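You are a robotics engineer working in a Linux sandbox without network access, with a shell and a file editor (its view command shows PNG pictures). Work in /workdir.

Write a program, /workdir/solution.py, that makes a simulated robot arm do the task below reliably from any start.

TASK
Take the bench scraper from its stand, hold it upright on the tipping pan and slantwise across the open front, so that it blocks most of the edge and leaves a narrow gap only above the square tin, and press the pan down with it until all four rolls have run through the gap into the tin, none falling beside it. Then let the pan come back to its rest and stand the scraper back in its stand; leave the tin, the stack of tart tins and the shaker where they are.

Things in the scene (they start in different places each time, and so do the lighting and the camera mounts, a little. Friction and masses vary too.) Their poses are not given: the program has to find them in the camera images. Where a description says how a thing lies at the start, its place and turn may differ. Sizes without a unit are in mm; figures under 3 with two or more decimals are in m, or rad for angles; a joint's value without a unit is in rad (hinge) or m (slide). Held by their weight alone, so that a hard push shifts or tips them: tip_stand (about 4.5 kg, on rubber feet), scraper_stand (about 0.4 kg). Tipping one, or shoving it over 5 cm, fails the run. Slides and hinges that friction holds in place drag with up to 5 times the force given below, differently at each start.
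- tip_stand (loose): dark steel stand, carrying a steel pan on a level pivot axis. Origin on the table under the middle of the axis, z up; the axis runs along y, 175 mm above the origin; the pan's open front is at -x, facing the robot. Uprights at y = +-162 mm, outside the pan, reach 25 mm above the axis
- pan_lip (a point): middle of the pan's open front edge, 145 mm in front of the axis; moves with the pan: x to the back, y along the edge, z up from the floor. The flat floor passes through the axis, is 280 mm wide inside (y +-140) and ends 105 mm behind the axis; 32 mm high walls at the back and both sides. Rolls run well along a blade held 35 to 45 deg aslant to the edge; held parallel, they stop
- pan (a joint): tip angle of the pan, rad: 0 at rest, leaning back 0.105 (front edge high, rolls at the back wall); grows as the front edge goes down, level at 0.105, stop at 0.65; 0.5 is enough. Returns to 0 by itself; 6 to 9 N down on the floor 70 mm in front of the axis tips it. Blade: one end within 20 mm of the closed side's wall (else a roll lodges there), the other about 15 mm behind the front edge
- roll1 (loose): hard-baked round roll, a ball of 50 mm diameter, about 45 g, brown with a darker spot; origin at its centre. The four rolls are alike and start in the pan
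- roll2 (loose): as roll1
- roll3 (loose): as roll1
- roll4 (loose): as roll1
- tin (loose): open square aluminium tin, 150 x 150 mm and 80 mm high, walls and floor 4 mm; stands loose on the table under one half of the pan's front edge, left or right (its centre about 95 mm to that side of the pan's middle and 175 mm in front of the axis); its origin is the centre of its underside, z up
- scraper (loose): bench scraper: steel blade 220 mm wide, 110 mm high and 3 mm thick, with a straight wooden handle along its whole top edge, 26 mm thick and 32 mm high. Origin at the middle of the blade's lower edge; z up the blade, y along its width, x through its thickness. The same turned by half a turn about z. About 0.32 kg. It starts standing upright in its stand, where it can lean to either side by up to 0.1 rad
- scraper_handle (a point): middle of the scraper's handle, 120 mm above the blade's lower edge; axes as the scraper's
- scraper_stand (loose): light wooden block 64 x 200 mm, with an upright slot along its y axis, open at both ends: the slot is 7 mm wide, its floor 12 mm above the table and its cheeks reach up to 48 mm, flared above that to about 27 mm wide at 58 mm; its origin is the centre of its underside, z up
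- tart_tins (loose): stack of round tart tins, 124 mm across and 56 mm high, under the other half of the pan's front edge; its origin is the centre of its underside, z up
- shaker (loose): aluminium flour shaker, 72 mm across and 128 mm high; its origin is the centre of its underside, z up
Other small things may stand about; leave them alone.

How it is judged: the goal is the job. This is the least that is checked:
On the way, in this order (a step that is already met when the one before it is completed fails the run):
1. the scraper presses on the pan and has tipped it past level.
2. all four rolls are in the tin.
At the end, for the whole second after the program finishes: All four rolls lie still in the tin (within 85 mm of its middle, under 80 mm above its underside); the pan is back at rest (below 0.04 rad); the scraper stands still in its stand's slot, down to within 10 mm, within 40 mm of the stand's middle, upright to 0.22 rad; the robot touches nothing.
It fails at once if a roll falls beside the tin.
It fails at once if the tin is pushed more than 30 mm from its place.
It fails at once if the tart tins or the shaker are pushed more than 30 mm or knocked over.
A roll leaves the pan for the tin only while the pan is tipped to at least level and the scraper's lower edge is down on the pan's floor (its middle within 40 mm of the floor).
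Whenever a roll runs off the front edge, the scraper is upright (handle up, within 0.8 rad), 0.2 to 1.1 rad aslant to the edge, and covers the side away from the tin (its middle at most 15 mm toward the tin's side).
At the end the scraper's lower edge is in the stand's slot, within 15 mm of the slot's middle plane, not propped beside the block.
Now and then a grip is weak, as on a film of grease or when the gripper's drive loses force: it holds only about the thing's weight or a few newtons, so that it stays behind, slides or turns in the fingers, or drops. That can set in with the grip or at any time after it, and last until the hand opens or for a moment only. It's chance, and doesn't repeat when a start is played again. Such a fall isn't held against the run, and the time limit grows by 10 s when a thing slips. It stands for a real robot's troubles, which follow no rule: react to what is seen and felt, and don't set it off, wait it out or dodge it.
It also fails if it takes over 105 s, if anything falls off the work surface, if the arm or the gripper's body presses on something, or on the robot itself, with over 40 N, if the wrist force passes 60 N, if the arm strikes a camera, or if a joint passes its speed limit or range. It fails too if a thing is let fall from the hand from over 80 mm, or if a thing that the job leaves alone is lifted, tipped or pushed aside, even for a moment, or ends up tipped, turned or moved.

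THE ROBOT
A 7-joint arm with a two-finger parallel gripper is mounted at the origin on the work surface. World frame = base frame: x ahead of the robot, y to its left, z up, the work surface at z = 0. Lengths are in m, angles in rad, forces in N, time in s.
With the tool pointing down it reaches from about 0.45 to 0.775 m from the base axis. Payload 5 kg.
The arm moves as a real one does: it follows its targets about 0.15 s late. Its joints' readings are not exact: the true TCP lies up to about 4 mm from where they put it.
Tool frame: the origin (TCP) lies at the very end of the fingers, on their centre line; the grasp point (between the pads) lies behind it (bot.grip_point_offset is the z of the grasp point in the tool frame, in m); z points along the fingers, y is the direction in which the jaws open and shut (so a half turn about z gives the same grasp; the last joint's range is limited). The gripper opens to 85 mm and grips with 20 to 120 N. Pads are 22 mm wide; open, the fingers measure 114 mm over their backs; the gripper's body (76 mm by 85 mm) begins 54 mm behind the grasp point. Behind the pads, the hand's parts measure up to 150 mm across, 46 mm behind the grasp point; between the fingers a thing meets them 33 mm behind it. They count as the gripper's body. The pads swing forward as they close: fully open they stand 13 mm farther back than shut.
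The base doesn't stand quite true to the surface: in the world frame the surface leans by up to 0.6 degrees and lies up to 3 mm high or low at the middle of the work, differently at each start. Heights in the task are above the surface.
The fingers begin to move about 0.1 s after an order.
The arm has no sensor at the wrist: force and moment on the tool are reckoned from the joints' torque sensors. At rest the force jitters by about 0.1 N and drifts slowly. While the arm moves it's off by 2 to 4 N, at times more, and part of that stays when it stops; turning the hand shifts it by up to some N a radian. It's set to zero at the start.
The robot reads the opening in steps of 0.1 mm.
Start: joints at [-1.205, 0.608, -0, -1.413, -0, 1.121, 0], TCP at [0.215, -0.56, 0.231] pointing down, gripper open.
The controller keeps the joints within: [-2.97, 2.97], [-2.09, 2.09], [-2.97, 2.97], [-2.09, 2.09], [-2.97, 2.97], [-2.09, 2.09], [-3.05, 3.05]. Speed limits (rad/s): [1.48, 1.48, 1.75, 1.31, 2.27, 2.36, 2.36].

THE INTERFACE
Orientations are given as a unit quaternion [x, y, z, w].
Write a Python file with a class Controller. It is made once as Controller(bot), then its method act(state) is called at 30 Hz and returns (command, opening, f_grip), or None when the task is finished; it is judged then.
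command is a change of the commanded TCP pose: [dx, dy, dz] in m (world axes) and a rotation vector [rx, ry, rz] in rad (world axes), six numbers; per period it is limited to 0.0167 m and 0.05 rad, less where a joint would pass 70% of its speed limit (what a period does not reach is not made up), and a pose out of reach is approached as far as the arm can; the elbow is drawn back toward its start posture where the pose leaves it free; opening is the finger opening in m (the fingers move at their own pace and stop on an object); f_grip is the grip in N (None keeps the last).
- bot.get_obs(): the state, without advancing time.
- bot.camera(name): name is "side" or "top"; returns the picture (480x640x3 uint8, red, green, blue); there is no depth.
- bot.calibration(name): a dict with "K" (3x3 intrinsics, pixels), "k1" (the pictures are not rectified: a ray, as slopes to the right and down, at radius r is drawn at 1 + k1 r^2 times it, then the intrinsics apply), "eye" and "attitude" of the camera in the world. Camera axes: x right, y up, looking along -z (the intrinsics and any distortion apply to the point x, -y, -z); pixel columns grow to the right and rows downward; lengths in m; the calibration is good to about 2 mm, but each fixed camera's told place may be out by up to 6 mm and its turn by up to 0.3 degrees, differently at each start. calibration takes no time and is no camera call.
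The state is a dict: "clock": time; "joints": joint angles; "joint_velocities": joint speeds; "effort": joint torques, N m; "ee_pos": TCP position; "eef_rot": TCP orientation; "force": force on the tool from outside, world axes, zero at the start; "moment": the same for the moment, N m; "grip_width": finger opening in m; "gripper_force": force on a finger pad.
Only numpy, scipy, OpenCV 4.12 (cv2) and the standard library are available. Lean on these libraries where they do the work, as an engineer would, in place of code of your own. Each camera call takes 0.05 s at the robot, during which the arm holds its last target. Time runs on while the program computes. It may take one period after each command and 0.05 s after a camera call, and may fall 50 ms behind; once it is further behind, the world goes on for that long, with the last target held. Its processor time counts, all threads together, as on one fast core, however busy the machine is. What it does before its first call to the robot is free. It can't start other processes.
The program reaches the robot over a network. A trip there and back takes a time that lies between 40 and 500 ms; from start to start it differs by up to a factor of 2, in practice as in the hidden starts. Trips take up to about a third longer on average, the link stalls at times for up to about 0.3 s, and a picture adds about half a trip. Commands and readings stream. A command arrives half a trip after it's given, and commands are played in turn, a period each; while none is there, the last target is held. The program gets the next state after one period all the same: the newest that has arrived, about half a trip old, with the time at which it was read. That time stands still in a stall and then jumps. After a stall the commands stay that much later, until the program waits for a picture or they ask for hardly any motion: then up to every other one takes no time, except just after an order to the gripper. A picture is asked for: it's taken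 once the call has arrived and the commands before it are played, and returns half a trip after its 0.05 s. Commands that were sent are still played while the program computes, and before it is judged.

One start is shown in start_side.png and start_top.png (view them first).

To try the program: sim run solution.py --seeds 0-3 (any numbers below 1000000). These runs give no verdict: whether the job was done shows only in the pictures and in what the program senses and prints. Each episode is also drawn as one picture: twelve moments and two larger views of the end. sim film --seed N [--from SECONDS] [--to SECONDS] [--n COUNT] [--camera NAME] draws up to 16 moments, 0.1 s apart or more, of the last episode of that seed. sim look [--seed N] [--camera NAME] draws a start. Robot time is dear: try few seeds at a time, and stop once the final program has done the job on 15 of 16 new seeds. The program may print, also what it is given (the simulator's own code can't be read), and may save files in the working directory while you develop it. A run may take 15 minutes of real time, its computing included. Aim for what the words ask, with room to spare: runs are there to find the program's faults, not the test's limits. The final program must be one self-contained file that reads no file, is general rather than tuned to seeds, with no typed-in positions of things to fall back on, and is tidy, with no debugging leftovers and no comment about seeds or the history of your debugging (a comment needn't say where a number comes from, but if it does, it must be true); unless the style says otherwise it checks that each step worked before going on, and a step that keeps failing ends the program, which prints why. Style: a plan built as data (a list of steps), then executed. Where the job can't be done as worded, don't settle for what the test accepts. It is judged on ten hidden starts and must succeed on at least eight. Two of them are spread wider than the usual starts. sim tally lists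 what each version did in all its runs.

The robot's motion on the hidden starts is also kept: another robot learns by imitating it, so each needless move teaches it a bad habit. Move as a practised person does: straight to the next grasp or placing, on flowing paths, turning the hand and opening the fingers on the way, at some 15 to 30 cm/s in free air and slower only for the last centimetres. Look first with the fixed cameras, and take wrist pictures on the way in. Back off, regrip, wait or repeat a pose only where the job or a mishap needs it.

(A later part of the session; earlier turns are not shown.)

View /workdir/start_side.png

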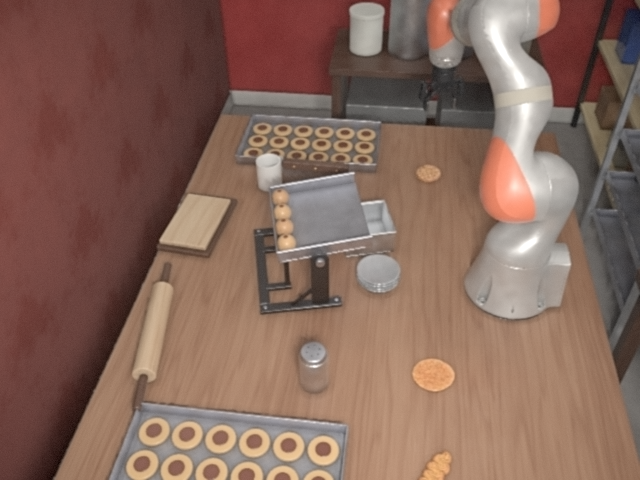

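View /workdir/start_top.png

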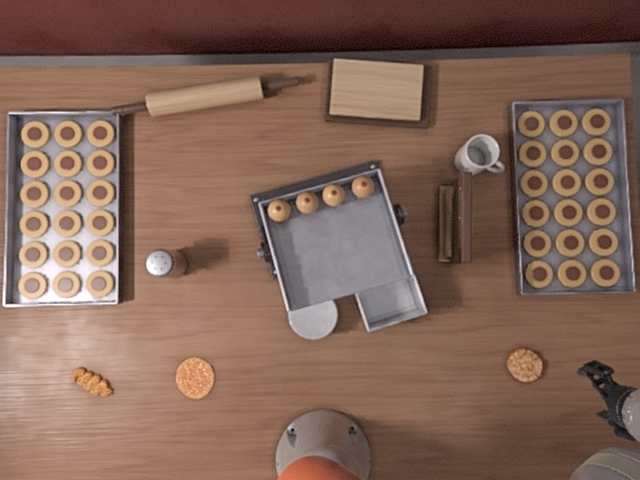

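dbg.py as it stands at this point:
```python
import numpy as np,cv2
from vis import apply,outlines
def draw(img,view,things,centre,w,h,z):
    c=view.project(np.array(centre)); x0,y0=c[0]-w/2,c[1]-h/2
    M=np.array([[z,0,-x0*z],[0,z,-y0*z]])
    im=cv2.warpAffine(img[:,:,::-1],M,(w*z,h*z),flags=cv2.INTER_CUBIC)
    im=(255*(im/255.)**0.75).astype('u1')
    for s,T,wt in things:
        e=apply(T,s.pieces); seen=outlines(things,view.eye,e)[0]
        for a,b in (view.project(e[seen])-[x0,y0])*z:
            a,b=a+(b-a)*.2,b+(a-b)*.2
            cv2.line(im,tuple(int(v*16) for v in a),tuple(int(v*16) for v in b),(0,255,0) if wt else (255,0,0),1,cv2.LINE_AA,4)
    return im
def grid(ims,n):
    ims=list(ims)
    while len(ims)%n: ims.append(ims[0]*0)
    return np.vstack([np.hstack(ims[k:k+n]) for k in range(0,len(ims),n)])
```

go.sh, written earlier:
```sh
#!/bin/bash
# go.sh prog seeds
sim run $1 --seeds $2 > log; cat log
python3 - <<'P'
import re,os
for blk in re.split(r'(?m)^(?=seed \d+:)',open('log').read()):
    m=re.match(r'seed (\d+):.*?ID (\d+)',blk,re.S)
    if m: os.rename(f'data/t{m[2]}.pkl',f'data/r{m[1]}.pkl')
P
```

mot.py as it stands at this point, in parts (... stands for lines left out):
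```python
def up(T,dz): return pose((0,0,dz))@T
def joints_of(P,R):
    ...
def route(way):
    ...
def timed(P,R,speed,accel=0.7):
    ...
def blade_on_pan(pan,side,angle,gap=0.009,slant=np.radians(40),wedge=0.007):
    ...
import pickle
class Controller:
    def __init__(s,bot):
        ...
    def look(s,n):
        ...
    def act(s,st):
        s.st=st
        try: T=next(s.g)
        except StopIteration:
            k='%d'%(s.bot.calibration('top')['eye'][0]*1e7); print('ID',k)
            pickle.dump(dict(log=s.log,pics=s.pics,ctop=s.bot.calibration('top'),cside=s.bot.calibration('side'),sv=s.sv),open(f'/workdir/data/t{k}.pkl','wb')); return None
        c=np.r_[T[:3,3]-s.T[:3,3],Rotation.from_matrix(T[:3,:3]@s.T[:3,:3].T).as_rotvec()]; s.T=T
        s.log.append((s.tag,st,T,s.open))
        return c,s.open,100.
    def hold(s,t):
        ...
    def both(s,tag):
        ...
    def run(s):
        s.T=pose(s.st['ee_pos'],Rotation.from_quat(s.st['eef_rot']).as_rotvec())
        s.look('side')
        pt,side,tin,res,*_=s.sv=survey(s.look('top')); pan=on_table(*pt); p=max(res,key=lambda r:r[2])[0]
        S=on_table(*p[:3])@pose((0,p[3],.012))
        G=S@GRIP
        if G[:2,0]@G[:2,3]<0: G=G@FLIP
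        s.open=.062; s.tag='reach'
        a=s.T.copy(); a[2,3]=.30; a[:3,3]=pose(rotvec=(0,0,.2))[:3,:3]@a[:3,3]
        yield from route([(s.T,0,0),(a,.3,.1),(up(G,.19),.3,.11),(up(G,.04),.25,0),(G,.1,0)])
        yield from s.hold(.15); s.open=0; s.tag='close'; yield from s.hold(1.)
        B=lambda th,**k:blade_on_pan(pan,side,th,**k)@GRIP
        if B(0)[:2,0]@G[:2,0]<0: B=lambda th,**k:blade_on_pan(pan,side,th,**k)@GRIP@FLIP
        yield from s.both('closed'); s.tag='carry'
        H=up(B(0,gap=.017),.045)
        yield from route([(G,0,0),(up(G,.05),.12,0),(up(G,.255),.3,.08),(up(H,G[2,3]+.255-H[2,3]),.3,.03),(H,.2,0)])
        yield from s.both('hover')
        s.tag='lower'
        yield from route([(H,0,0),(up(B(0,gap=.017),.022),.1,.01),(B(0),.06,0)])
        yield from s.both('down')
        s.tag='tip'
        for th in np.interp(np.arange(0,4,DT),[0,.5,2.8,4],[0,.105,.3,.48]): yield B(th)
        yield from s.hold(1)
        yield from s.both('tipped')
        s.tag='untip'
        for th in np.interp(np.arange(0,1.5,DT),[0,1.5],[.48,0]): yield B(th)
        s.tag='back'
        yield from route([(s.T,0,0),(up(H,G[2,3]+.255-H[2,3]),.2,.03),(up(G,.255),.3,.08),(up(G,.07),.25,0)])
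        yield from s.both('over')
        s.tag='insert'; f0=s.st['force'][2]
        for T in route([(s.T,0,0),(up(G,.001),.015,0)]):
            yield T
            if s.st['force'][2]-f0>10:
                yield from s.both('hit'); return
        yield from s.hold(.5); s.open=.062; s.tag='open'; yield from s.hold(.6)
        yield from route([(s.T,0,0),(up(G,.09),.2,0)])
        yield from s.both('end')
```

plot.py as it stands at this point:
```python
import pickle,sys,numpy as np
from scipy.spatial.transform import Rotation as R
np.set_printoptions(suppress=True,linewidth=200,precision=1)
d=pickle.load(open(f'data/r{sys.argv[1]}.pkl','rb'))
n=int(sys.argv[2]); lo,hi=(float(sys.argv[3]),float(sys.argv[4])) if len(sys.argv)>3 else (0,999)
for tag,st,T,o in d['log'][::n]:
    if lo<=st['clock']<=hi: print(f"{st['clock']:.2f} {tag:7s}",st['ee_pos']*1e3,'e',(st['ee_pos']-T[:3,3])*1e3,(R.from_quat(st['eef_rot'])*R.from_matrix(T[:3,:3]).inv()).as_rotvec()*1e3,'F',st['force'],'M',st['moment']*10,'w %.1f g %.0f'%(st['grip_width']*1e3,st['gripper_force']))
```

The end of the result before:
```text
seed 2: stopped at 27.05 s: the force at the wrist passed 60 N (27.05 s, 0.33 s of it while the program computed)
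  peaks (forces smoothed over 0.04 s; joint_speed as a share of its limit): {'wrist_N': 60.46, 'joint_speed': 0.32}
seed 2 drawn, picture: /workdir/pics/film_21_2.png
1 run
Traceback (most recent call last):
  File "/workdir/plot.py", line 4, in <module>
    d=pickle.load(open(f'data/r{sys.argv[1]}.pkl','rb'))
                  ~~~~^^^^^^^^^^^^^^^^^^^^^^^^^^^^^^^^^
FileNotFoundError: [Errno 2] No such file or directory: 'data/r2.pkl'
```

```bash
cd /workdir; python3 - <<'E'
s=open('mot.py').read()
s=s.replace("""        except StopIteration:
            k=""","""        except StopIteration: s.dump(); return None
        return s.act2(st,T)
    def dump(s):
            k=""").replace("'wb')); return None\n","'wb'))\n    def act2(s,st,T):\n")
s=s.replace("f0=s.st['force'][2]","f0=s.st['force'][2]; s.dump()").replace("up(G,.001),.015","up(G,.001),.006").replace("f0>10","f0>7")
open('mot.py','w').write(s)
E
cat vis.py mot.py > dev.py; ./go.sh dev.py 3;python3 plot.py 3 7
```

```text
seed 3: ran (36.28 s, 0.29 s of it while the program computed)
  peaks (forces smoothed over 0.04 s; joint_speed as a share of its limit): {'wrist_N': 19.56, 'joint_speed': 0.31}
  printed:
    ID 4476283
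    ID 4476283
seed 3 drawn, picture: /workdir/pics/film_22_3.png
1 run
0.00 reach   [ 214.6 -560.3  231.3] e [-0.5 -0.2 -0.3] [-0.  0.  0.] F [0. 0. 0.] M [-0.  -0.1 -0.1] w 85.4 g 0
1.16 reach   [ 214.6 -560.3  231.3] e [-19.6  -7.9 -12.1] [-0.  0. -0.] F [-0.  -0.2 -0.2] M [ 0.  -0.  -0.1] w 85.4 g 0
1.39 reach   [ 219.  -558.5  234.1] e [-62.9 -29.3 -36.8] [ 0.2  0.2 -0.3] F [ 0.4 -1.  -1.1] M [-0.6 -0.3  0.7] w 66.2 g 0
1.62 reach   [ 247.5 -546.5  251.5] e [-89.6 -53.2 -40.4] [  0.2   0.2 -16.8] F [-2.  -1.9 -3.6] M [ 0.1  1.4 -0.4] w 62.0 g 0
1.86 reach   [ 299.  -519.2  277.9] e [-81.3 -62.6 -21.5] [  -0.1   -0.1 -228. ] F [ 0.1 -1.9 -2.4] M [ 0.  -0.  -0.1] w 62.0 g 0
2.09 reach   [ 352.2 -481.4  294.8] e [-54.8 -52.3  -4.8] [  -0.    -0.3 -375.7] F [-0.4 -1.4 -2.2] M [ 0.2  0.7 -0.8] w 62.0 g 0
2.33 reach   [ 388.5 -448.6  299.3] e [-40.8 -45.5  -0.2] [   0.1   -0.1 -391.5] F [-0.1 -0.6 -2.7] M [ 0.6  0.6 -0.3] w 62.0 g 0
2.56 reach   [ 413.8 -421.5  299.5] e [-36.8 -46.5   0.2] [   0.1    0.  -392.6] F [-1.2 -0.4 -1.5] M [ 0.2  1.3 -0.4] w 62.0 g 0
2.79 reach   [ 435.7 -394.9  299.4] e [-35.7 -51.3   6. ] [   0.     0.  -392.6] F [-0.5 -2.3 -1.5] M [-1.   0.8 -0.9] w 62.0 g 0
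3.02 reach   [ 456.9 -366.   298.2] e [-35.9 -60.   38.7] [  -0.    -0.1 -288.1] F [-0.6 -0.7 -2.4] M [ 0.2  1.2 -0.2] w 62.0 g 0
3.26 reach   [ 478.9 -331.6  285.3] e [-20.9 -39.5  80.8] [ -0.4  -0.3 -66.7] F [-1.  -1.3 -1. ] M [-0.6  1.6 -0.6] w 62.0 g 0
3.49 reach   [ 495.8 -301.1  243. ] e [-4.3 -9.5 87.3] [-0.1 -0.3 -3.5] F [-0.7 -0.8 -0.4] M [-0.5  0.9 -0.7] w 62.0 g 0
3.73 reach   [ 500.1 -292.4  187.8] e [-0.  -0.8 56.3] [ 0.1 -0.  -0.1] F [-0.6  1.8 -2.2] M [1.1 1.1 0.7] w 62.0 g 0
3.96 reach   [ 500.1 -291.6  149. ] e [ 0.  -0.  38.4] [0.2 0.1 0. ] F [-1.7  1.5 -1.5] M [1.1 1.4 0.7] w 62.0 g 0
4.19 close   [ 500.1 -291.6  124.7] e [ 0.1 -0.  15.7] [ 0.1 -0.  -0. ] F [-1.8 -0.7 -1.2] M [-0.4  1.6 -0.4] w 62.0 g 0
4.42 close   [ 500.  -291.5  110.3] e [-0.1  0.1  1.3] [0.2 0.3 0. ] F [-3.4 -1.  -1.3] M [-0.6  2.4 -0.6] w 62.0 g 0
4.66 close   [ 500.1 -291.6  109.1] e [-0.   0.   0.1] [0. 0. 0.] F [-3.3 -0.8 -0.4] M [-0.4  2.1 -0.6] w 41.3 g 0
4.89 close   [ 500.2 -291.6  109.2] e [ 0.1 -0.1  0.2] [-0.2 -0.3  0. ] F [-4.   0.3  7. ] M [ 1.7  4.2 -0.1] w 24.9 g 98
5.12 close   [ 500.2 -291.6  109.2] e [ 0.1 -0.1  0.2] [-0.2 -0.3  0. ] F [-4.   0.3  7.2] M [1.6 4.1 0. ] w 24.9 g 98
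5.36 closed  [ 500.2 -291.6  109.2] e [ 0.1 -0.1  0.2] [-0.2 -0.3  0. ] F [-4.1  0.2  7.3] M [1.4 4.3 0.1] w 24.9 g 98
6.33 carry   [ 500.2 -291.6  109.3] e [  0.2  -0.  -17.3] [-0.2 -0.3  0.1] F [-3.5  0.7  7.6] M [2.4 3.6 0.8] w 24.9 g 98
6.57 carry   [ 499.9 -291.5  112.3] e [ -0.2   0.1 -42.1] [0.3 0.5 0. ] F [-2.4  0.6 -4.9] M [0.3 1.7 0.1] w 24.9 g 98
6.80 carry   [ 500.  -291.6  135. ] e [ -0.1   0.  -61.4] [ 0.1  0.3 -0. ] F [-2.9 -0.6 -6.5] M [-0.2  3.2 -0.4] w 24.9 g 98
7.03 carry   [ 500.  -291.6  164.4] e [  -0.1    0.  -100.4] [ 0.2  0.5 -0. ] F [-1.8 -1.1 -5.9] M [-0.5  1.7 -0.6] w 24.9 g 98
7.27 carry   [ 500.2 -291.7  217.1] e [  -4.6  -10.2 -115.5] [ 0.2  0.6 -0.1] F [-3.5 -1.1 -6. ] M [-0.6  3.  -0.8] w 24.9 g 98
7.50 carry   [ 500.8 -291.2  285.4] e [-26.2 -64.3 -78.3] [  1.5  -2.9 -75.4] F [-0.7 -1.7 -4.7] M [-1.2  1.4 -0.3] w 24.9 g 98
7.73 carry   [ 512.1 -266.6  345.1] e [ -33.7 -106.6  -18.9] [   4.8  -11.  -247.7] F [-2.5 -3.4 -3.4] M [-2.2  2.7 -0.8] w 24.9 g 98
7.97 carry   [ 533.6 -206.9  362.7] e [ -22.5 -115.1   -1.3] [   7.4  -15.1 -351. ] F [-1.  -1.7 -5.6] M [-1.   1.6 -0.6] w 24.9 g 98
8.20 carry   [ 549.7 -139.6  363.8] e [  -8.4 -117.4   -0.2] [   7.4  -14.6 -348.3] F [-2.  -1.4 -5.4] M [-0.9  1.8 -0.3] w 24.9 g 98
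8.43 carry   [557.6 -71.  363.8] e [   5.4 -112.4    3.5] [   4.8   -9.3 -225.1] F [-2.1 -0.5 -4.6] M [-0.2  1.5  0.1] w 24.9 g 98
8.67 carry   [557.   -1.6 363.8] e [  6.7 -54.9  33.9] [  1.4  -2.3 -59.8] F [-2.8 -0.4 -5.3] M [-0.2  2.1  0.3] w 24.9 g 98
8.90 hover   [551.6  46.5 348.5] e [ 1.3 -6.8 22.1] [ 0.4 -0.3 -3.4] F [-3.6  1.5 -5. ] M [1.4 2.3 0.5] w 24.9 g 98
9.88 lower   [550.2  53.3 326.3] e [-0.1 -0.   8.9] [-0.   0.3  0. ] F [-3.7 -1.5 -4.5] M [-0.7  2.2  0.3] w 24.9 g 98
10.12 lower   [550.3  53.3 325.5] e [-0.1 -1.8 26.3] [ 0.   0.1 -0. ] F [-3.5 -1.5 -3.7] M [-0.5  2.1  0.4] w 24.9 g 98
10.35 lower   [550.3  53.6 310.4] e [-0.2 -5.9 24.1] [-0.   0.2 -0. ] F [-2.8 -2.3 -6. ] M [-1.5  2.  -0.2] w 24.9 g 98
10.58 down    [550.4  56.4 295.3] e [-0.2 -4.9 13.9] [-0.   0.3 -0. ] F [-2.2  0.1 -5.2] M [-0.1  1.8  0.6] w 24.9 g 98
11.57 tip     [550.5  61.2 281.5] e [1.1 0.8 1.2] [-10.3   9.1   0.5] F [-2.1 -2.1  0.8] M [-8.5  4.4  1.4] w 24.9 g 99
11.80 tip     [550.5  61.1 281.4] e [3.4 3.1 3.9] [-33.2  29.7   0.6] F [-1.7 -2.   0.9] M [-8.9  4.4  1.6] w 24.9 g 99
12.03 tip     [548.7  59.5 279.4] e [3.5 3.3 4.3] [-35.7  32.   -0.5] F [-2.7 -1.8  0.5] M [-8.6  5.5  1.6] w 24.9 g 99
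12.27 tip     [546.4  57.3 276.7] e [2.1 2.  2.8] [-22.   19.8  -1. ] F [-0.7 -2.9  1.1] M [-9.   3.9  0.5] w 24.9 g 99
12.50 tip     [545.1  55.8 274.9] e [1.5 1.5 2.2] [-16.6  14.6  -1.3] F [-2.7 -1.9  0. ] M [-8.3  5.4  1.2] w 24.9 g 99
12.73 tip     [544.1  54.9 273.6] e [1.4 1.5 2.1] [-16.3  14.4  -1.6] F [-2.7 -3.1  0. ] M [-9.1  5.2  0.8] w 24.9 g 99
12.97 tip     [543.3  54.  272.4] e [1.4 1.5 2.1] [-16.2  14.4  -1.9] F [-1.7 -2.3 -1.2] M [-8.6  5.6  0.5] w 24.9 g 99
13.20 tip     [542.4  53.1 271.2] e [1.3 1.5 2.1] [-16.2  14.4  -2.2] F [-2.2 -1.9 -0.3] M [-8.   5.6  0.6] w 24.9 g 99
13.43 tip     [541.6  52.1 269.9] e [1.2 1.5 2.1] [-16.2  14.5  -2.6] F [-2.2 -2.  -1.1] M [-7.4  6.   0.2] w 24.9 g 99
13.67 tip     [540.8  51.3 268.6] e [1.  1.6 2.1] [-16.1  14.7  -2.9] F [-1.7 -0.2 -1.5] M [-3.9  7.3 -0.4] w 24.9 g 99
13.90 tip     [540.1  50.4 267.3] e [1.  1.6 2.1] [-16.1  14.6  -3.3] F [-2.6 -0.2 -3.6] M [-2.3  3.7  0.3] w 24.9 g 101
14.13 tip     [539.4  49.5 266.1] e [1.  1.6 2.2] [-16.   14.3  -3.6] F [-2.9  0.6 -2.5] M [-0.4  4.9  0.5] w 24.8 g 107
14.37 tip     [538.8  48.6 264.8] e [1.2 1.9 2.7] [-19.1  16.9  -4.7] F [-2.1 -1.1 -1.3] M [-3.5  5.9 -0.3] w 24.8 g 109
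14.60 tip     [538.3  47.7 263.6] e [1.6 2.7 3.8] [-26.1  22.5  -7.2] F [-4.9  0.2  2.8] M [1.1 5.9 0.9] w 24.8 g 113
14.83 tip     [537.3  46.2 261.6] e [1.6 2.9 4.2] [-28.   24.   -8.8] F [-4.  -2.   3.6] M [-0.6  5.8 -0.4] w 24.6 g 117
15.07 tip     [536.4  44.5 259.3] e [1.4 2.8 4.3] [-28.1  23.8 -10.1] F [-4.9 -3.1  4. ] M [-2.5  6.5 -0.3] w 24.6 g 117
15.30 tip     [535.6  42.8 256.9] e [1.2 2.8 4.3] [-28.1  23.4 -11.2] F [-4.3 -2.   4.8] M [-2.4  6.   0.4] w 24.6 g 117
15.53 tip     [534.8  41.1 254.4] e [0.8 2.1 3.3] [-21.   17.3  -9. ] F [-3.9 -3.7  3.9] M [-3.9  6.7 -0.4] w 24.6 g 117
15.77 tip     [534.3  39.4 252.1] e [0.2 0.4 0.9] [-4.8  3.8 -2.2] F [-1.5 -2.7  4.5] M [-2.6  4.9 -0.3] w 24.6 g 117
16.00 tip     [534.1  39.  251.4] e [ 0.1 -0.1  0.2] [-0.3  0.  -0.3] F [-3.  -3.8  6.3] M [-2.9  4.8 -0.5] w 24.6 g 117
16.23 tip     [534.1  39.  251.3] e [ 0.1 -0.   0.2] [-0.  -0.2 -0.1] F [-3.4 -3.9  5.9] M [-3.   5.3 -0.3] w 24.6 g 117
16.47 tipped  [534.1  39.  251.3] e [ 0.1 -0.   0.2] [-0.  -0.2 -0.1] F [-3.5 -3.9  5.7] M [-3.1  5.2  0. ] w 24.6 g 117
17.44 untip   [534.1  39.  251.3] e [-0.  -0.3 -0.2] [ 2.7 -2.4  1.2] F [-3.4 -3.1  5.6] M [-2.   5.   0.4] w 24.6 g 117
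17.68 untip   [534.1  39.  251.3] e [-1.4 -3.9 -5.4] [ 38.  -31.9  15.5] F [-3.4 -3.3  5.7] M [-2.3  5.2  0.5] w 24.6 g 117
17.91 untip   [534.5  40.4 253.4] e [-2.9 -6.  -8.4] [ 58.9 -49.7  20.5] F [-3.8 -2.5  3.1] M [-1.7  5.7  1.7] w 24.6 g 117
18.14 untip   [536.   44.  258.3] e [-3.9 -5.9 -8.4] [ 60.8 -52.   16.7] F [-3.6 -2.9  2.9] M [0.  7.  1.6] w 24.6 g 117
18.38 untip   [538.   47.6 263.3] e [-4.6 -5.8 -8.1] [ 61.1 -53.1  11.9] F [-3.5 -1.3  2.1] M [2.  6.8 1.1] w 24.6 g 116
18.61 untip   [540.6  51.1 268.2] e [-5.3 -5.8 -7.8] [ 61.2 -53.9   7.1] F [-2.7  0.7  0.9] M [2.6 5.3 1.2] w 24.6 g 116
18.84 untip   [543.6  54.5 272.9] e [-5.8 -5.8 -7.4] [ 61.2 -54.4   2.3] F [-2.6  0.8  0.4] M [1.5 3.9 0.9] w 24.6 g 116
19.07 back    [547.   58.  277.3] e [ -3.1  -1.6 -17.2] [ 30.8 -27.3   0. ] F [-1.7 -0.8 -0.4] M [-0.1  2.9  0.1] w 24.6 g 116
19.31 back    [549.6  60.5 282.2] e [ -0.6   4.9 -55.6] [ 7.1 -5.9  0.1] F [-2.4 -1.4 -5.4] M [-0.5  1.5  0.2] w 24.6 g 116
19.54 back    [550.1  58.3 307.4] e [ -5.1  40.  -56.6] [ 3.3 -1.9 22. ] F [-1.9 -1.7 -5.5] M [-0.9  1.2 -0.2] w 24.6 g 115
19.77 back    [551.6  48.5 349.2] e [ -6.8  99.1 -14.8] [ -2.8   6.4 164.8] F [-2.  -0.  -3.3] M [ 0.5  1.5 -0.4] w 24.6 g 116
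20.01 back    [557.2  -3.  363.1] e [  4.2 116.3  -0.9] [ -6.5  13.5 316.6] F [-3.  -0.4 -4.2] M [-0.1  1.8  0.5] w 24.6 g 115
20.24 back    [557.6 -71.3 363.8] e [ 18.3 115.7  -0.2] [ -7.4  15.8 361.6] F [-1.7 -2.3 -5.9] M [-1.7  1.5 -0.5] w 24.6 g 115
20.48 back    [ 549.7 -139.6  363.8] e [ 32.1 112.5   5.3] [ -6.1  13.1 300. ] F [-0.7 -0.8 -6.3] M [-0.5  1.1 -0.2] w 24.6 g 115
20.71 back    [ 533.6 -206.8  363.7] e [31.8 81.3 48.2] [ -2.5   5.7 127.3] F [-1.6 -1.4 -3.9] M [-0.9  1.2 -0.4] w 24.6 g 115
20.94 back    [ 512.1 -265.8  346.6] e [12.  25.7 88.5] [-0.6  0.4 14. ] F [-1.7 -1.5 -2.6] M [-1.3  1.5  0.1] w 24.6 g 115
21.18 back    [ 501.5 -289.4  297.8] e [ 1.4  2.2 94.4] [-0.1  0.1  0.3] F [-2.4 -1.5 -3.9] M [-1.   1.7 -0.3] w 24.6 g 115
21.41 back    [ 500.4 -291.6  240.7] e [ 0.3 -0.1 61. ] [0.1 0.2 0. ] F [-0.6 -1.8 -5. ] M [-1.   1.  -0.6] w 24.6 g 115
21.64 over    [ 500.  -291.5  194.3] e [-0.   0.  15.3] [ 0.3  0.7 -0.1] F [-1.1  0.  -6.6] M [ 0.1  1.2 -0.1] w 24.6 g 115
22.62 insert  [ 500.  -291.5  178.9] e [-0.1  0.1  0.6] [0.1 0.2 0. ] F [-1.3 -0.1 -4.2] M [-0.   1.1 -0.1] w 24.6 g 115
22.85 insert  [ 500.  -291.5  178.6] e [-0.1  0.1  1.4] [0.1 0.2 0. ] F [-1.   0.4 -4.6] M [0.4 1.1 0.1] w 24.6 g 115
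23.08 insert  [ 500.  -291.5  177.9] e [-0.1  0.   2.1] [0.1 0.2 0. ] F [ 0.2 -0.1 -4.2] M [-0.   0.1 -0.2] w 24.6 g 115
23.32 insert  [ 500.  -291.5  176.7] e [-0.1  0.   2.3] [0.1 0.2 0. ] F [ 0.7  0.2 -4.4] M [ 0.2 -0.   0. ] w 24.6 g 115
23.55 insert  [ 500.  -291.5  175.3] e [-0.1  0.1  2.3] [0.1 0.2 0. ] F [-0.9 -0.3 -5.4] M [-0.   1.4 -0.2] w 24.6 g 115
23.78 insert  [ 500.  -291.5  173.9] e [-0.1  0.1  2.3] [0.1 0.2 0. ] F [-1.9  0.4 -4.7] M [0.3 1.6 0. ] w 24.6 g 115
24.02 insert  [ 500.  -291.5  172.5] e [-0.1  0.   2.3] [0.1 0.2 0. ] F [-2.  -0.  -3.6] M [0.  1.4 0. ] w 24.6 g 115
24.25 insert  [ 500.  -291.5  171.1] e [-0.1  0.   2.3] [ 0.1  0.2 -0. ] F [-2.8  0.5 -4.3] M [0.6 2.1 0.1] w 24.6 g 115
24.48 insert  [ 500.  -291.5  169.7] e [-0.1  0.1  2.3] [0.1 0.2 0. ] F [-1.8 -0.4 -4.6] M [-0.2  1.6 -0.2] w 24.6 g 115
24.72 insert  [ 500.  -291.5  168.3] e [-0.1  0.   2.3] [0.1 0.2 0. ] F [-2.2 -0.3 -4.7] M [-0.2  2.  -0.3] w 24.6 g 115
24.95 insert  [ 500.  -291.5  166.9] e [-0.1  0.   2.3] [0.1 0.2 0. ] F [-1.9  0.  -5.1] M [-0.2  2.  -0.1] w 24.6 g 115
25.18 insert  [ 500.  -291.5  165.5] e [-0.1  0.1  2.3] [0.1 0.2 0. ] F [-2.   0.6 -4.4] M [0.5 1.7 0. ] w 24.6 g 115
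25.42 insert  [ 500.  -291.5  164.1] e [-0.1  0.1  2.3] [0.1 0.2 0. ] F [-2.   0.2 -4.6] M [ 0.2  1.8 -0.1] w 24.6 g 115
25.65 insert  [ 500.  -291.5  162.7] e [-0.1  0.1  2.3] [0.1 0.2 0. ] F [-2.5 -0.2 -5. ] M [ 0.1  2.2 -0.2] w 24.6 g 115
25.88 insert  [ 500.  -291.5  161.3] e [-0.1  0.1  2.3] [0.1 0.2 0. ] F [-1.4 -0.7 -3.9] M [-0.4  1.1 -0.3] w 24.6 g 115
26.12 insert  [ 500.  -291.5  159.9] e [-0.1  0.1  2.3] [0.1 0.2 0. ] F [-1.6  0.2 -5.2] M [ 0.1  1.6 -0.1] w 24.6 g 115
26.35 insert  [ 500.  -291.5  158.5] e [-0.1  0.   2.3] [0.1 0.2 0. ] F [-2.3  0.5 -5.3] M [0.4 2.1 0.1] w 24.6 g 115
26.58 insert  [ 500.  -291.5  157.1] e [-0.1  0.1  2.3] [0.1 0.2 0. ] F [-1.4  0.4 -4.9] M [0.4 1.5 0.1] w 24.6 g 115
26.82 insert  [ 500.  -291.5  155.7] e [-0.1  0.1  2.3] [0.1 0.2 0. ] F [-1.6 -1.3 -5.6] M [-0.8  1.9 -0.7] w 24.6 g 115
27.05 insert  [ 500.  -291.5  154.3] e [-0.1  0.1  2.3] [0.1 0.2 0. ] F [-1.  -0.8 -4.5] M [-0.4  1.1 -0.4] w 24.6 g 115
27.28 insert  [ 500.  -291.5  152.9] e [-0.1  0.1  2.3] [0.1 0.2 0. ] F [-1.8 -1.9 -5.2] M [-1.1  1.7 -0.7] w 24.6 g 115
27.52 insert  [ 500.  -291.5  151.5] e [-0.1  0.1  2.3] [0.1 0.2 0. ] F [-3.2 -1.2 -5.9] M [-0.7  2.9 -0.6] w 24.6 g 115
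27.75 insert  [ 500.  -291.5  150.2] e [-0.1  0.1  2.3] [0.1 0.2 0. ] F [-2.1 -1.9 -6.3] M [-0.9  2.4 -0.8] w 24.6 g 115
27.98 insert  [ 500.  -291.5  148.8] e [-0.1  0.1  2.3] [0.1 0.2 0. ] F [-2.  -3.2 -4.8] M [-2.   1.7 -1.4] w 24.6 g 115
28.22 insert  [ 500.  -291.5  147.4] e [-0.1  0.1  2.3] [0.1 0.2 0. ] F [-2.4 -2.1 -4.5] M [-1.4  2.  -0.9] w 24.6 g 115
28.45 insert  [ 500.  -291.5  146. ] e [-0.1  0.1  2.3] [0.1 0.2 0. ] F [-1.  -0.8 -5.5] M [-0.3  1.5 -0.4] w 24.6 g 115
28.68 insert  [ 500.  -291.5  144.6] e [-0.1  0.   2.3] [ 0.1  0.2 -0. ] F [-1.  -0.  -4.7] M [ 0.1  1.2 -0. ] w 24.6 g 115
28.92 insert  [ 500.  -291.5  143.2] e [-0.1  0.1  2.3] [0.1 0.2 0. ] F [-0.8 -0.3 -5.8] M [0.  1.4 0.1] w 24.6 g 115
29.15 insert  [ 500.  -291.5  141.8] e [-0.1  0.1  2.3] [0.1 0.2 0. ] F [-1.6  0.7 -5.1] M [0.5 1.6 0.2] w 24.6 g 115
29.38 insert  [ 500.  -291.5  140.4] e [-0.1  0.1  2.3] [0.1 0.2 0. ] F [-2.  -0.3 -4.3] M [-0.1  1.5 -0.3] w 24.6 g 115
29.62 insert  [ 500.  -291.5  139. ] e [-0.1  0.1  2.3] [ 0.1  0.2 -0. ] F [-0.5  0.5 -3.9] M [ 0.3  0.4 -0. ] w 24.6 g 115
29.85 insert  [ 500.  -291.5  137.6] e [-0.1  0.1  2.3] [0.1 0.2 0. ] F [-1.4  0.5 -3.4] M [0.5 0.9 0.1] w 24.6 g 115
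30.08 insert  [ 500.  -291.5  136.2] e [-0.1  0.1  2.3] [0.1 0.2 0. ] F [-1.  -0.2 -2.9] M [-0.1  0.4 -0.2] w 24.6 g 115
30.32 insert  [ 500.  -291.5  134.8] e [-0.1  0.1  2.3] [0.1 0.2 0. ] F [-0.6 -1.5 -4.3] M [-0.9  0.8 -0.7] w 24.6 g 115
30.55 insert  [ 500.  -291.5  133.4] e [-0.1  0.1  2.3] [0.1 0.2 0. ] F [-1.6 -1.6 -5.5] M [-0.9  1.9 -0.6] w 24.6 g 115
30.78 insert  [ 500.  -291.5  132. ] e [-0.1  0.1  2.3] [0.1 0.2 0. ] F [-1.8  0.1 -4.7] M [0.1 1.8 0.1] w 24.6 g 115
31.02 insert  [ 500.  -291.5  130.6] e [-0.1  0.1  2.3] [0.1 0.2 0. ] F [-2.   0.1 -3.6] M [ 0.1  1.4 -0. ] w 24.6 g 115
31.25 insert  [ 500.  -291.5  129.2] e [-0.1  0.1  2.3] [ 0.1  0.2 -0. ] F [-1.4 -0.9 -4.5] M [-0.4  1.1 -0.3] w 24.6 g 115
31.48 insert  [ 500.  -291.5  127.8] e [-0.1  0.1  2.3] [0.1 0.2 0. ] F [-1.3 -0.  -5. ] M [ 0.2  1.4 -0.1] w 24.6 g 115
31.72 insert  [ 500.  -291.5  126.4] e [-0.1  0.1  2.3] [ 0.1  0.2 -0. ] F [-1.6 -1.  -4.2] M [-0.7  1.3 -0.6] w 24.6 g 115
31.95 insert  [ 500.  -291.5  125. ] e [-0.1  0.1  2.3] [ 0.1  0.2 -0. ] F [-0.9 -0.8 -5.2] M [-0.4  1.5 -0.3] w 24.6 g 115
32.18 insert  [ 500.  -291.5  123.6] e [-0.1  0.1  2.3] [ 0.1  0.2 -0. ] F [-1.2  0.3 -5.4] M [0.3 1.6 0.1] w 24.6 g 115
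32.42 insert  [ 500.  -291.5  122.2] e [-0.1  0.1  2.3] [0.1 0.2 0. ] F [-2.6 -0.7 -4.8] M [-0.4  2.2 -0.5] w 24.6 g 115
32.65 insert  [ 500.  -291.5  120.8] e [-0.1  0.1  2.3] [ 0.1  0.2 -0. ] F [-3.3 -1.5 -4.8] M [-1.   2.6 -0.6] w 24.6 g 115
32.88 insert  [ 500.  -291.5  119.4] e [-0.1  0.1  2.3] [0.1 0.2 0. ] F [-1.5 -1.4 -4.3] M [-0.9  1.3 -0.8] w 24.6 g 115
33.12 insert  [ 500.  -291.5  118. ] e [-0.1  0.1  2.3] [0.1 0.2 0. ] F [-1.3  0.8 -2.8] M [0.6 0.5 0.3] w 24.6 g 115
33.35 insert  [ 500.  -291.5  116.6] e [-0.1  0.1  2.3] [ 0.1  0.2 -0. ] F [-1.3 -0.3 -4.2] M [-0.1  1.2 -0.3] w 24.6 g 115
33.58 insert  [ 500.  -291.5  115.2] e [-0.1  0.1  2.3] [0.1 0.2 0. ] F [-2.  -1.  -5.2] M [-0.5  1.7 -0.5] w 24.6 g 115
33.82 insert  [ 500.  -291.6  113.9] e [-0.1  0.   2.3] [ 0.   0.1 -0. ] F [-2.3 -0.  -2.7] M [0.5 0.9 0. ] w 24.6 g 116
34.05 hit     [ 500.2 -291.7  112.8] e [ 0.2 -0.1  1.6] [-0.3 -0.5 -0.1] F [-4.5 -0.   6.1] M [ 1.2 -1.6  0.2] w 24.6 g 117
```

```bash
cd /workdir; cat > show.py <<'E'
import sys,pickle
exec(open('dev.py').read())
from dbg import *
d=pickle.load(open(f'data/r{sys.argv[1]}.pkl','rb'))
pt,side,tin,res,*_=d['sv']; pan=on_table(*pt);p=max(res,key=lambda r:r[2])[0]
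V={}
V['top']=View(d['pics'][1][2],d['ctop']);align(V['top'],[np.zeros(3)],[find_foot(V['top'],(-90,90))])
V['side']=v=View(d['pics'][0][2],d['cside']);align(v,[np.zeros(3)],[find_foot(v,(0,130))])
A=[]
for tag,n,im,st,T in d['pics'][2:]:
    S=T@np.linalg.inv(GRIP)
    th=[(SCRAPER,S,1),(PAN,pan_floor(pan,.48 if tag=='tipped' else 0),0),(STAND,on_table(*p[:3]),0)]
    a=draw(im,V[n],th,apply(S,[0,0,.06]),160,160,3); cv2.putText(a,tag,(5,20),0,.7,(255,255,255)); A.append(a)
cv2.imwrite('a.png',grid(A,4))
E
python3 show.py 3
```

View /workdir/a.png

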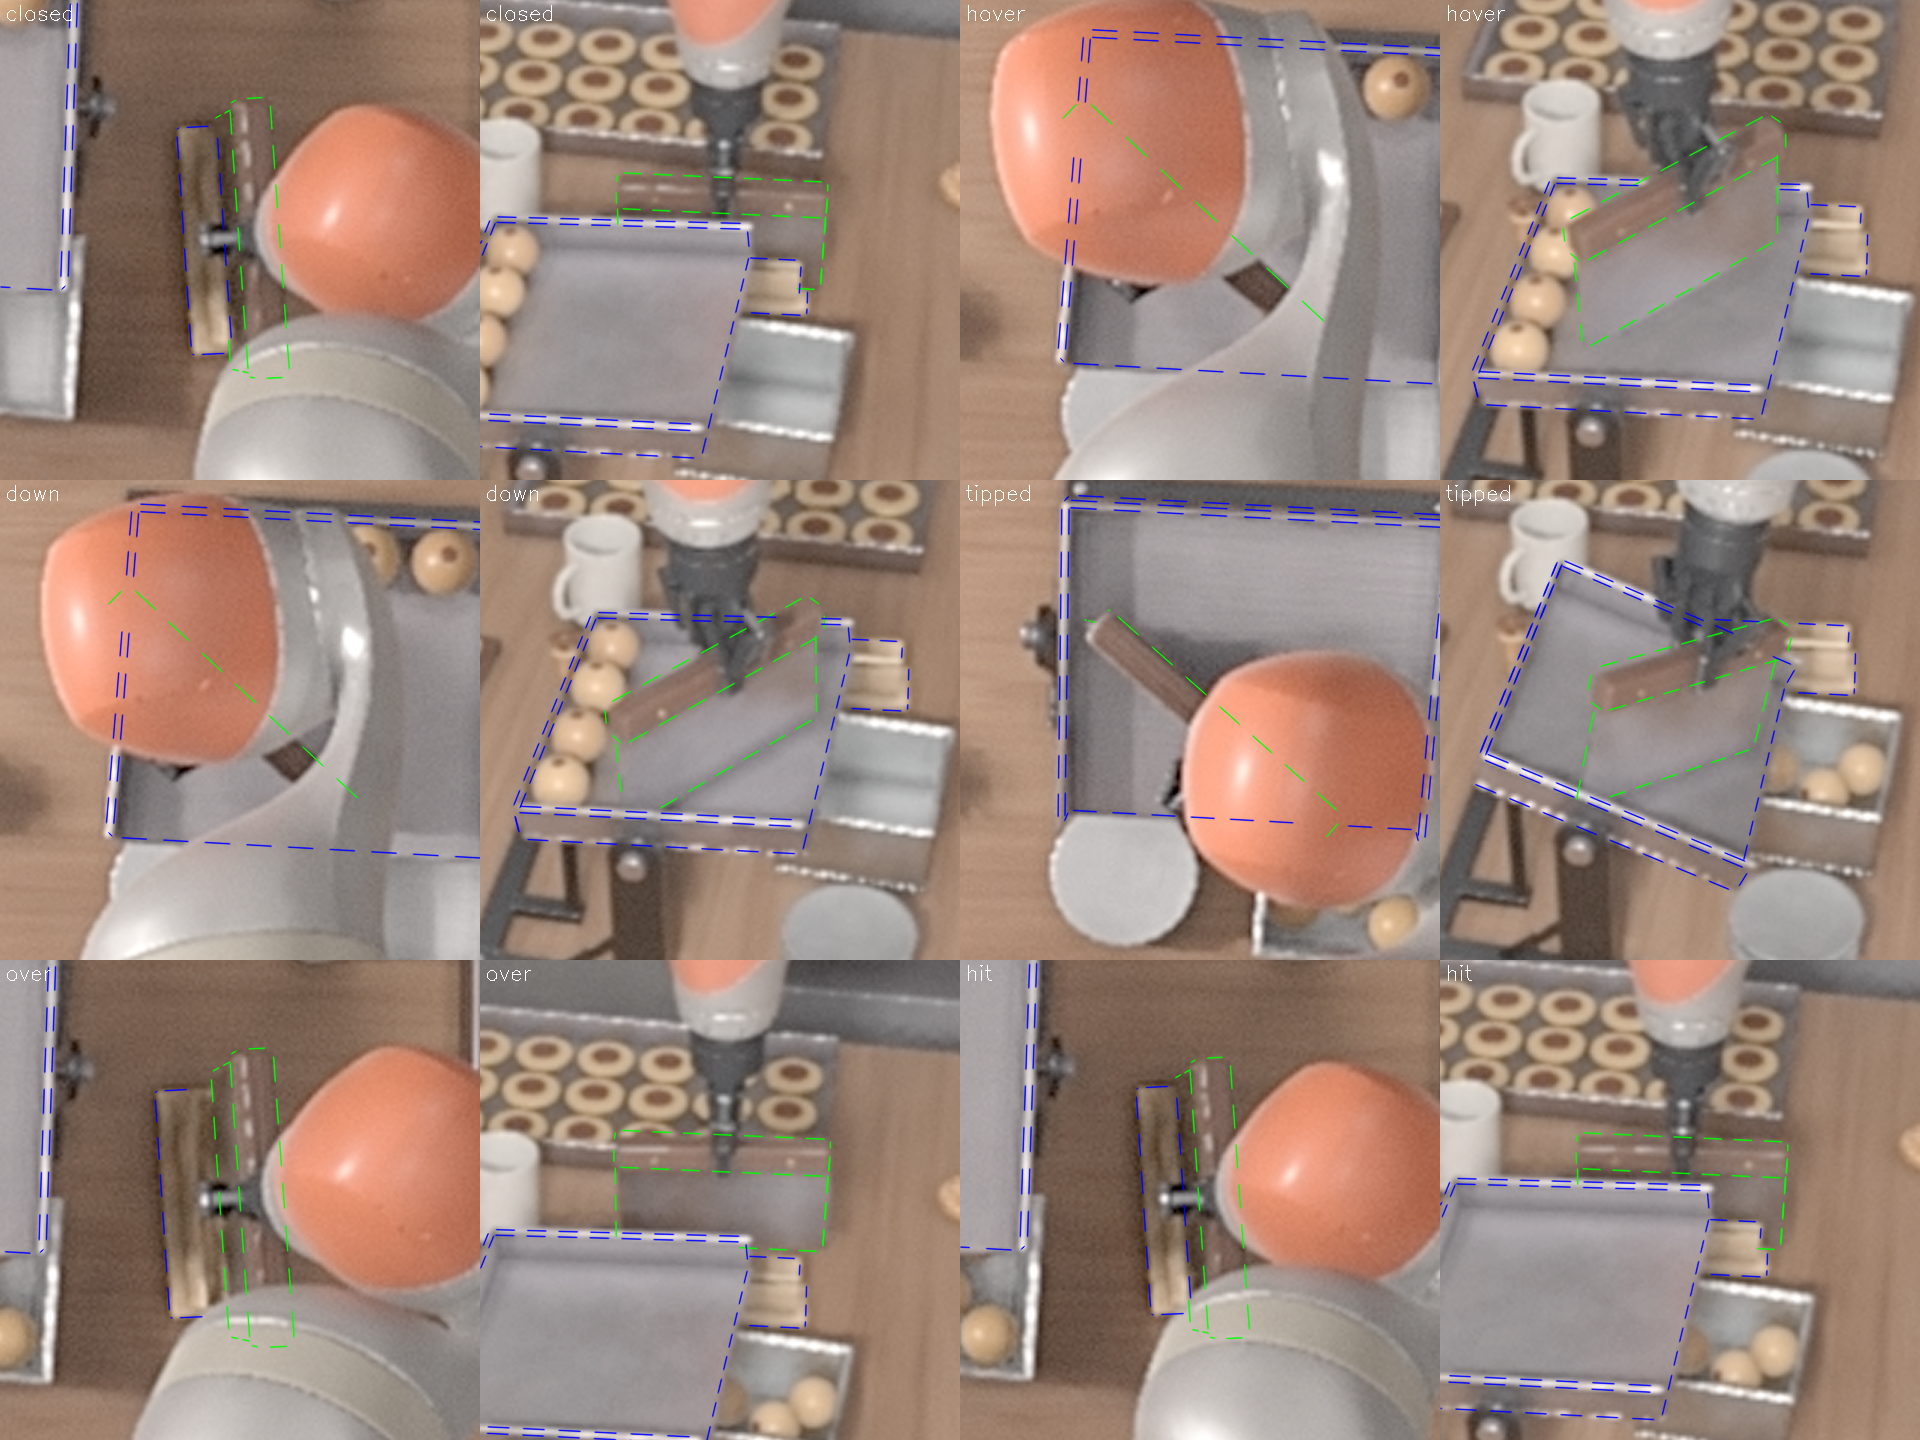

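```bash
cd /workdir; cat > show.py <<'E'
import sys,pickle
exec(open('dev.py').read())
from dbg import *
np.set_printoptions(suppress=True,linewidth=200,precision=1)
d=pickle.load(open(f'data/r{sys.argv[1]}.pkl','rb'))
pt,side,tin,res,*_=d['sv']; pan=on_table(*pt);p=max(res,key=lambda r:r[2])[0]
V={}
V['top']=View(d['pics'][1][2],d['ctop']);align(V['top'],[np.zeros(3)],[find_foot(V['top'],(-90,90))])
V['side']=v=View(d['pics'][0][2],d['cside']);align(v,[np.zeros(3)],[find_foot(v,(0,130))])
HAND=Shape([(BLACK,-12,12,-32,32,-45,0),(BLACK,-20,20,-62,62,-110,-45),(BLACK,-40,40,-42,42,-170,-73)])
A=[]
for tag,n,im,st,T in d['pics'][2:]:
    if n=='top':continue
    w=View(im,d['cside']); w.eye,w.R=v.eye,v.R
    S=T@np.linalg.inv(GRIP)
    sc=lambda q:[(SCRAPER,S@pose((0,q[0],q[1]+.12),(q[2],0,0))@pose((0,0,-.12)),1),(HAND,T,0),(PAN,pan_floor(pan,.48 if tag=='tipped' else 0),0),(STAND,on_table(*p[:3]),0)]
    q,a,b=fit(sc,[0,0,0],[.012,.015,.12],[w]); print(tag,q*1e3,round(a,2),round(b,1))
    for th in sc(q),[]:
        a=draw(im,w,th,apply(S,[0,0,.06]),96,96,5); cv2.putText(a,tag,(5,20),0,.7,(255,255,255)); A.append(a)
cv2.imwrite('a.png',grid(A,4))
E
python3 show.py 3; python3 plot.py 3 1 13.4 15 | cut -c1-6,80-
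```

View /workdir/a.png

```text
closed [ -4.8   7.7 -95.1] 0.22 1.9
hover [ -3.7   6.3 -67.3] 0.22 2.4
down [ 4.4 -4.  -4.7] 0.43 3.8
tipped [  2.5 -13.6  45.7] 0.36 2.1
over [-8.  -4.7  8.7] 0.32 3.7
hit [ -6.9   3.9 -62.4] 0.31 2.9
13.40 1.7 -1.8] M [-7.7  6.3  0.4] w 24.9 g 99
13.43 2.  -1.1] M [-7.4  6.   0.2] w 24.9 g 99
13.47 0.4 -0. ] M [-1.7 12.2  0.7] w 24.9 g 99
13.50 0.9 -1. ] M [-4.8  7.7  0.3] w 24.9 g 99
13.53 0.3 -1.5] M [-4.8  7.6  0.4] w 24.9 g 99
13.57 0.4 -1.9] M [-5.   7.8  0.1] w 24.9 g 99
13.60 1.4 -2.9] M [-6.5  7.8 -0.1] w 24.9 g 99
13.63 0.6 -2. ] M [-1.8 10.6 -1. ] w 24.9 g 99
13.67 0.2 -1.5] M [-3.9  7.3 -0.4] w 24.9 g 99
13.70 0.7 -1.4] M [-4.   7.6 -0.2] w 24.9 g 99
13.73 1.5 -2.4] M [-5.2  8.5 -0.2] w 24.9 g 99
13.77 1.2 -1.2] M [-4.5  8.5  0.2] w 24.9 g 99
13.80 0.6  0.1] M [-3.9  8.1  0.1] w 24.9 g 99
13.83 1.2 -0.5] M [-4.6  7.6 -0.2] w 24.9 g 99
13.87 0.8 -1.6] M [-4.6  8.1  0.1] w 24.9 g 99
13.90 0.2 -3.6] M [-2.3  3.7  0.3] w 24.9 g 101
13.93 0.6 -2.1] M [-1.   4.8  0.5] w 24.9 g 103
13.97 0.4 -1.3] M [-2.7  5.2  0.3] w 24.8 g 105
14.00 0.1 -0.7] M [-3.   5.5  0.2] w 24.8 g 105
14.03 0.1 -1.1] M [-3.1  6.1  0.4] w 24.8 g 105
14.07 0.  -1.4] M [-3.3  6.4  0.2] w 24.8 g 105
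14.10 0.4 -2.2] M [-2.7  5.5  0.7] w 24.8 g 107
14.13 0.6 -2.5] M [-0.4  4.9  0.5] w 24.8 g 107
14.17 1.1 -3. ] M [-2.   4.6  0.8] w 24.8 g 108
14.20 0.4 -2.6] M [-2.4  4.   0.4] w 24.8 g 108
14.23 0.2 -0.7] M [-2.9  6.1  0.1] w 24.8 g 109
14.27 0.8 -2.8] M [-3.6  5.2  0.1] w 24.8 g 109
14.30 0.2 -1.2] M [-2.4  5.9  0.3] w 24.8 g 109
14.33 0.5 -0.9] M [-3.3  5.6 -0.2] w 24.8 g 109
14.37 1.1 -1.3] M [-3.5  5.9 -0.3] w 24.8 g 109
14.40 1.7 -0.7] M [-3.9  5.8 -0.6] w 24.8 g 109
14.43 2.1 -0.2] M [-3.9  5.7 -1. ] w 24.8 g 109
14.47 0.8  1.4] M [-1.3  5.3  0. ] w 24.8 g 109
14.50 0.   1.7] M [0.4 5.1 0.4] w 24.8 g 110
14.53 0.3  3. ] M [1.5 5.2 0.9] w 24.8 g 112
14.57 0.1  2.6] M [1.2 5.9 0.6] w 24.8 g 113
14.60 0.2  2.8] M [1.1 5.9 0.9] w 24.8 g 113
14.63 0.2  1.6] M [0.9 7.3 1. ] w 24.8 g 114
14.67 1.   2.2] M [1.4 6.2 0.7] w 24.8 g 114
14.70 1.   2.7] M [1.2 6.4 1.3] w 24.6 g 114
14.73 0.2  3.2] M [1.2 6.7 1. ] w 24.6 g 116
14.77 0.5  2.2] M [0.3 6.8 0.2] w 24.6 g 116
14.80 1.4  2.8] M [-0.3  6.2  0.2] w 24.6 g 116
14.83 2.   3.6] M [-0.6  5.8 -0.4] w 24.6 g 117
14.87 1.4  3.7] M [-0.3  5.5  0. ] w 24.6 g 117
14.90 1.3  3.3] M [-0.6  6.5  0. ] w 24.6 g 117
14.93 1.4  3.6] M [-0.8  6.3  0. ] w 24.6 g 117
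14.97 0.8  3.2] M [-1.   6.8  0.6] w 24.6 g 117
15.00 2.2  3.5] M [-1.7  6.4 -0.2] w 24.6 g 117
```

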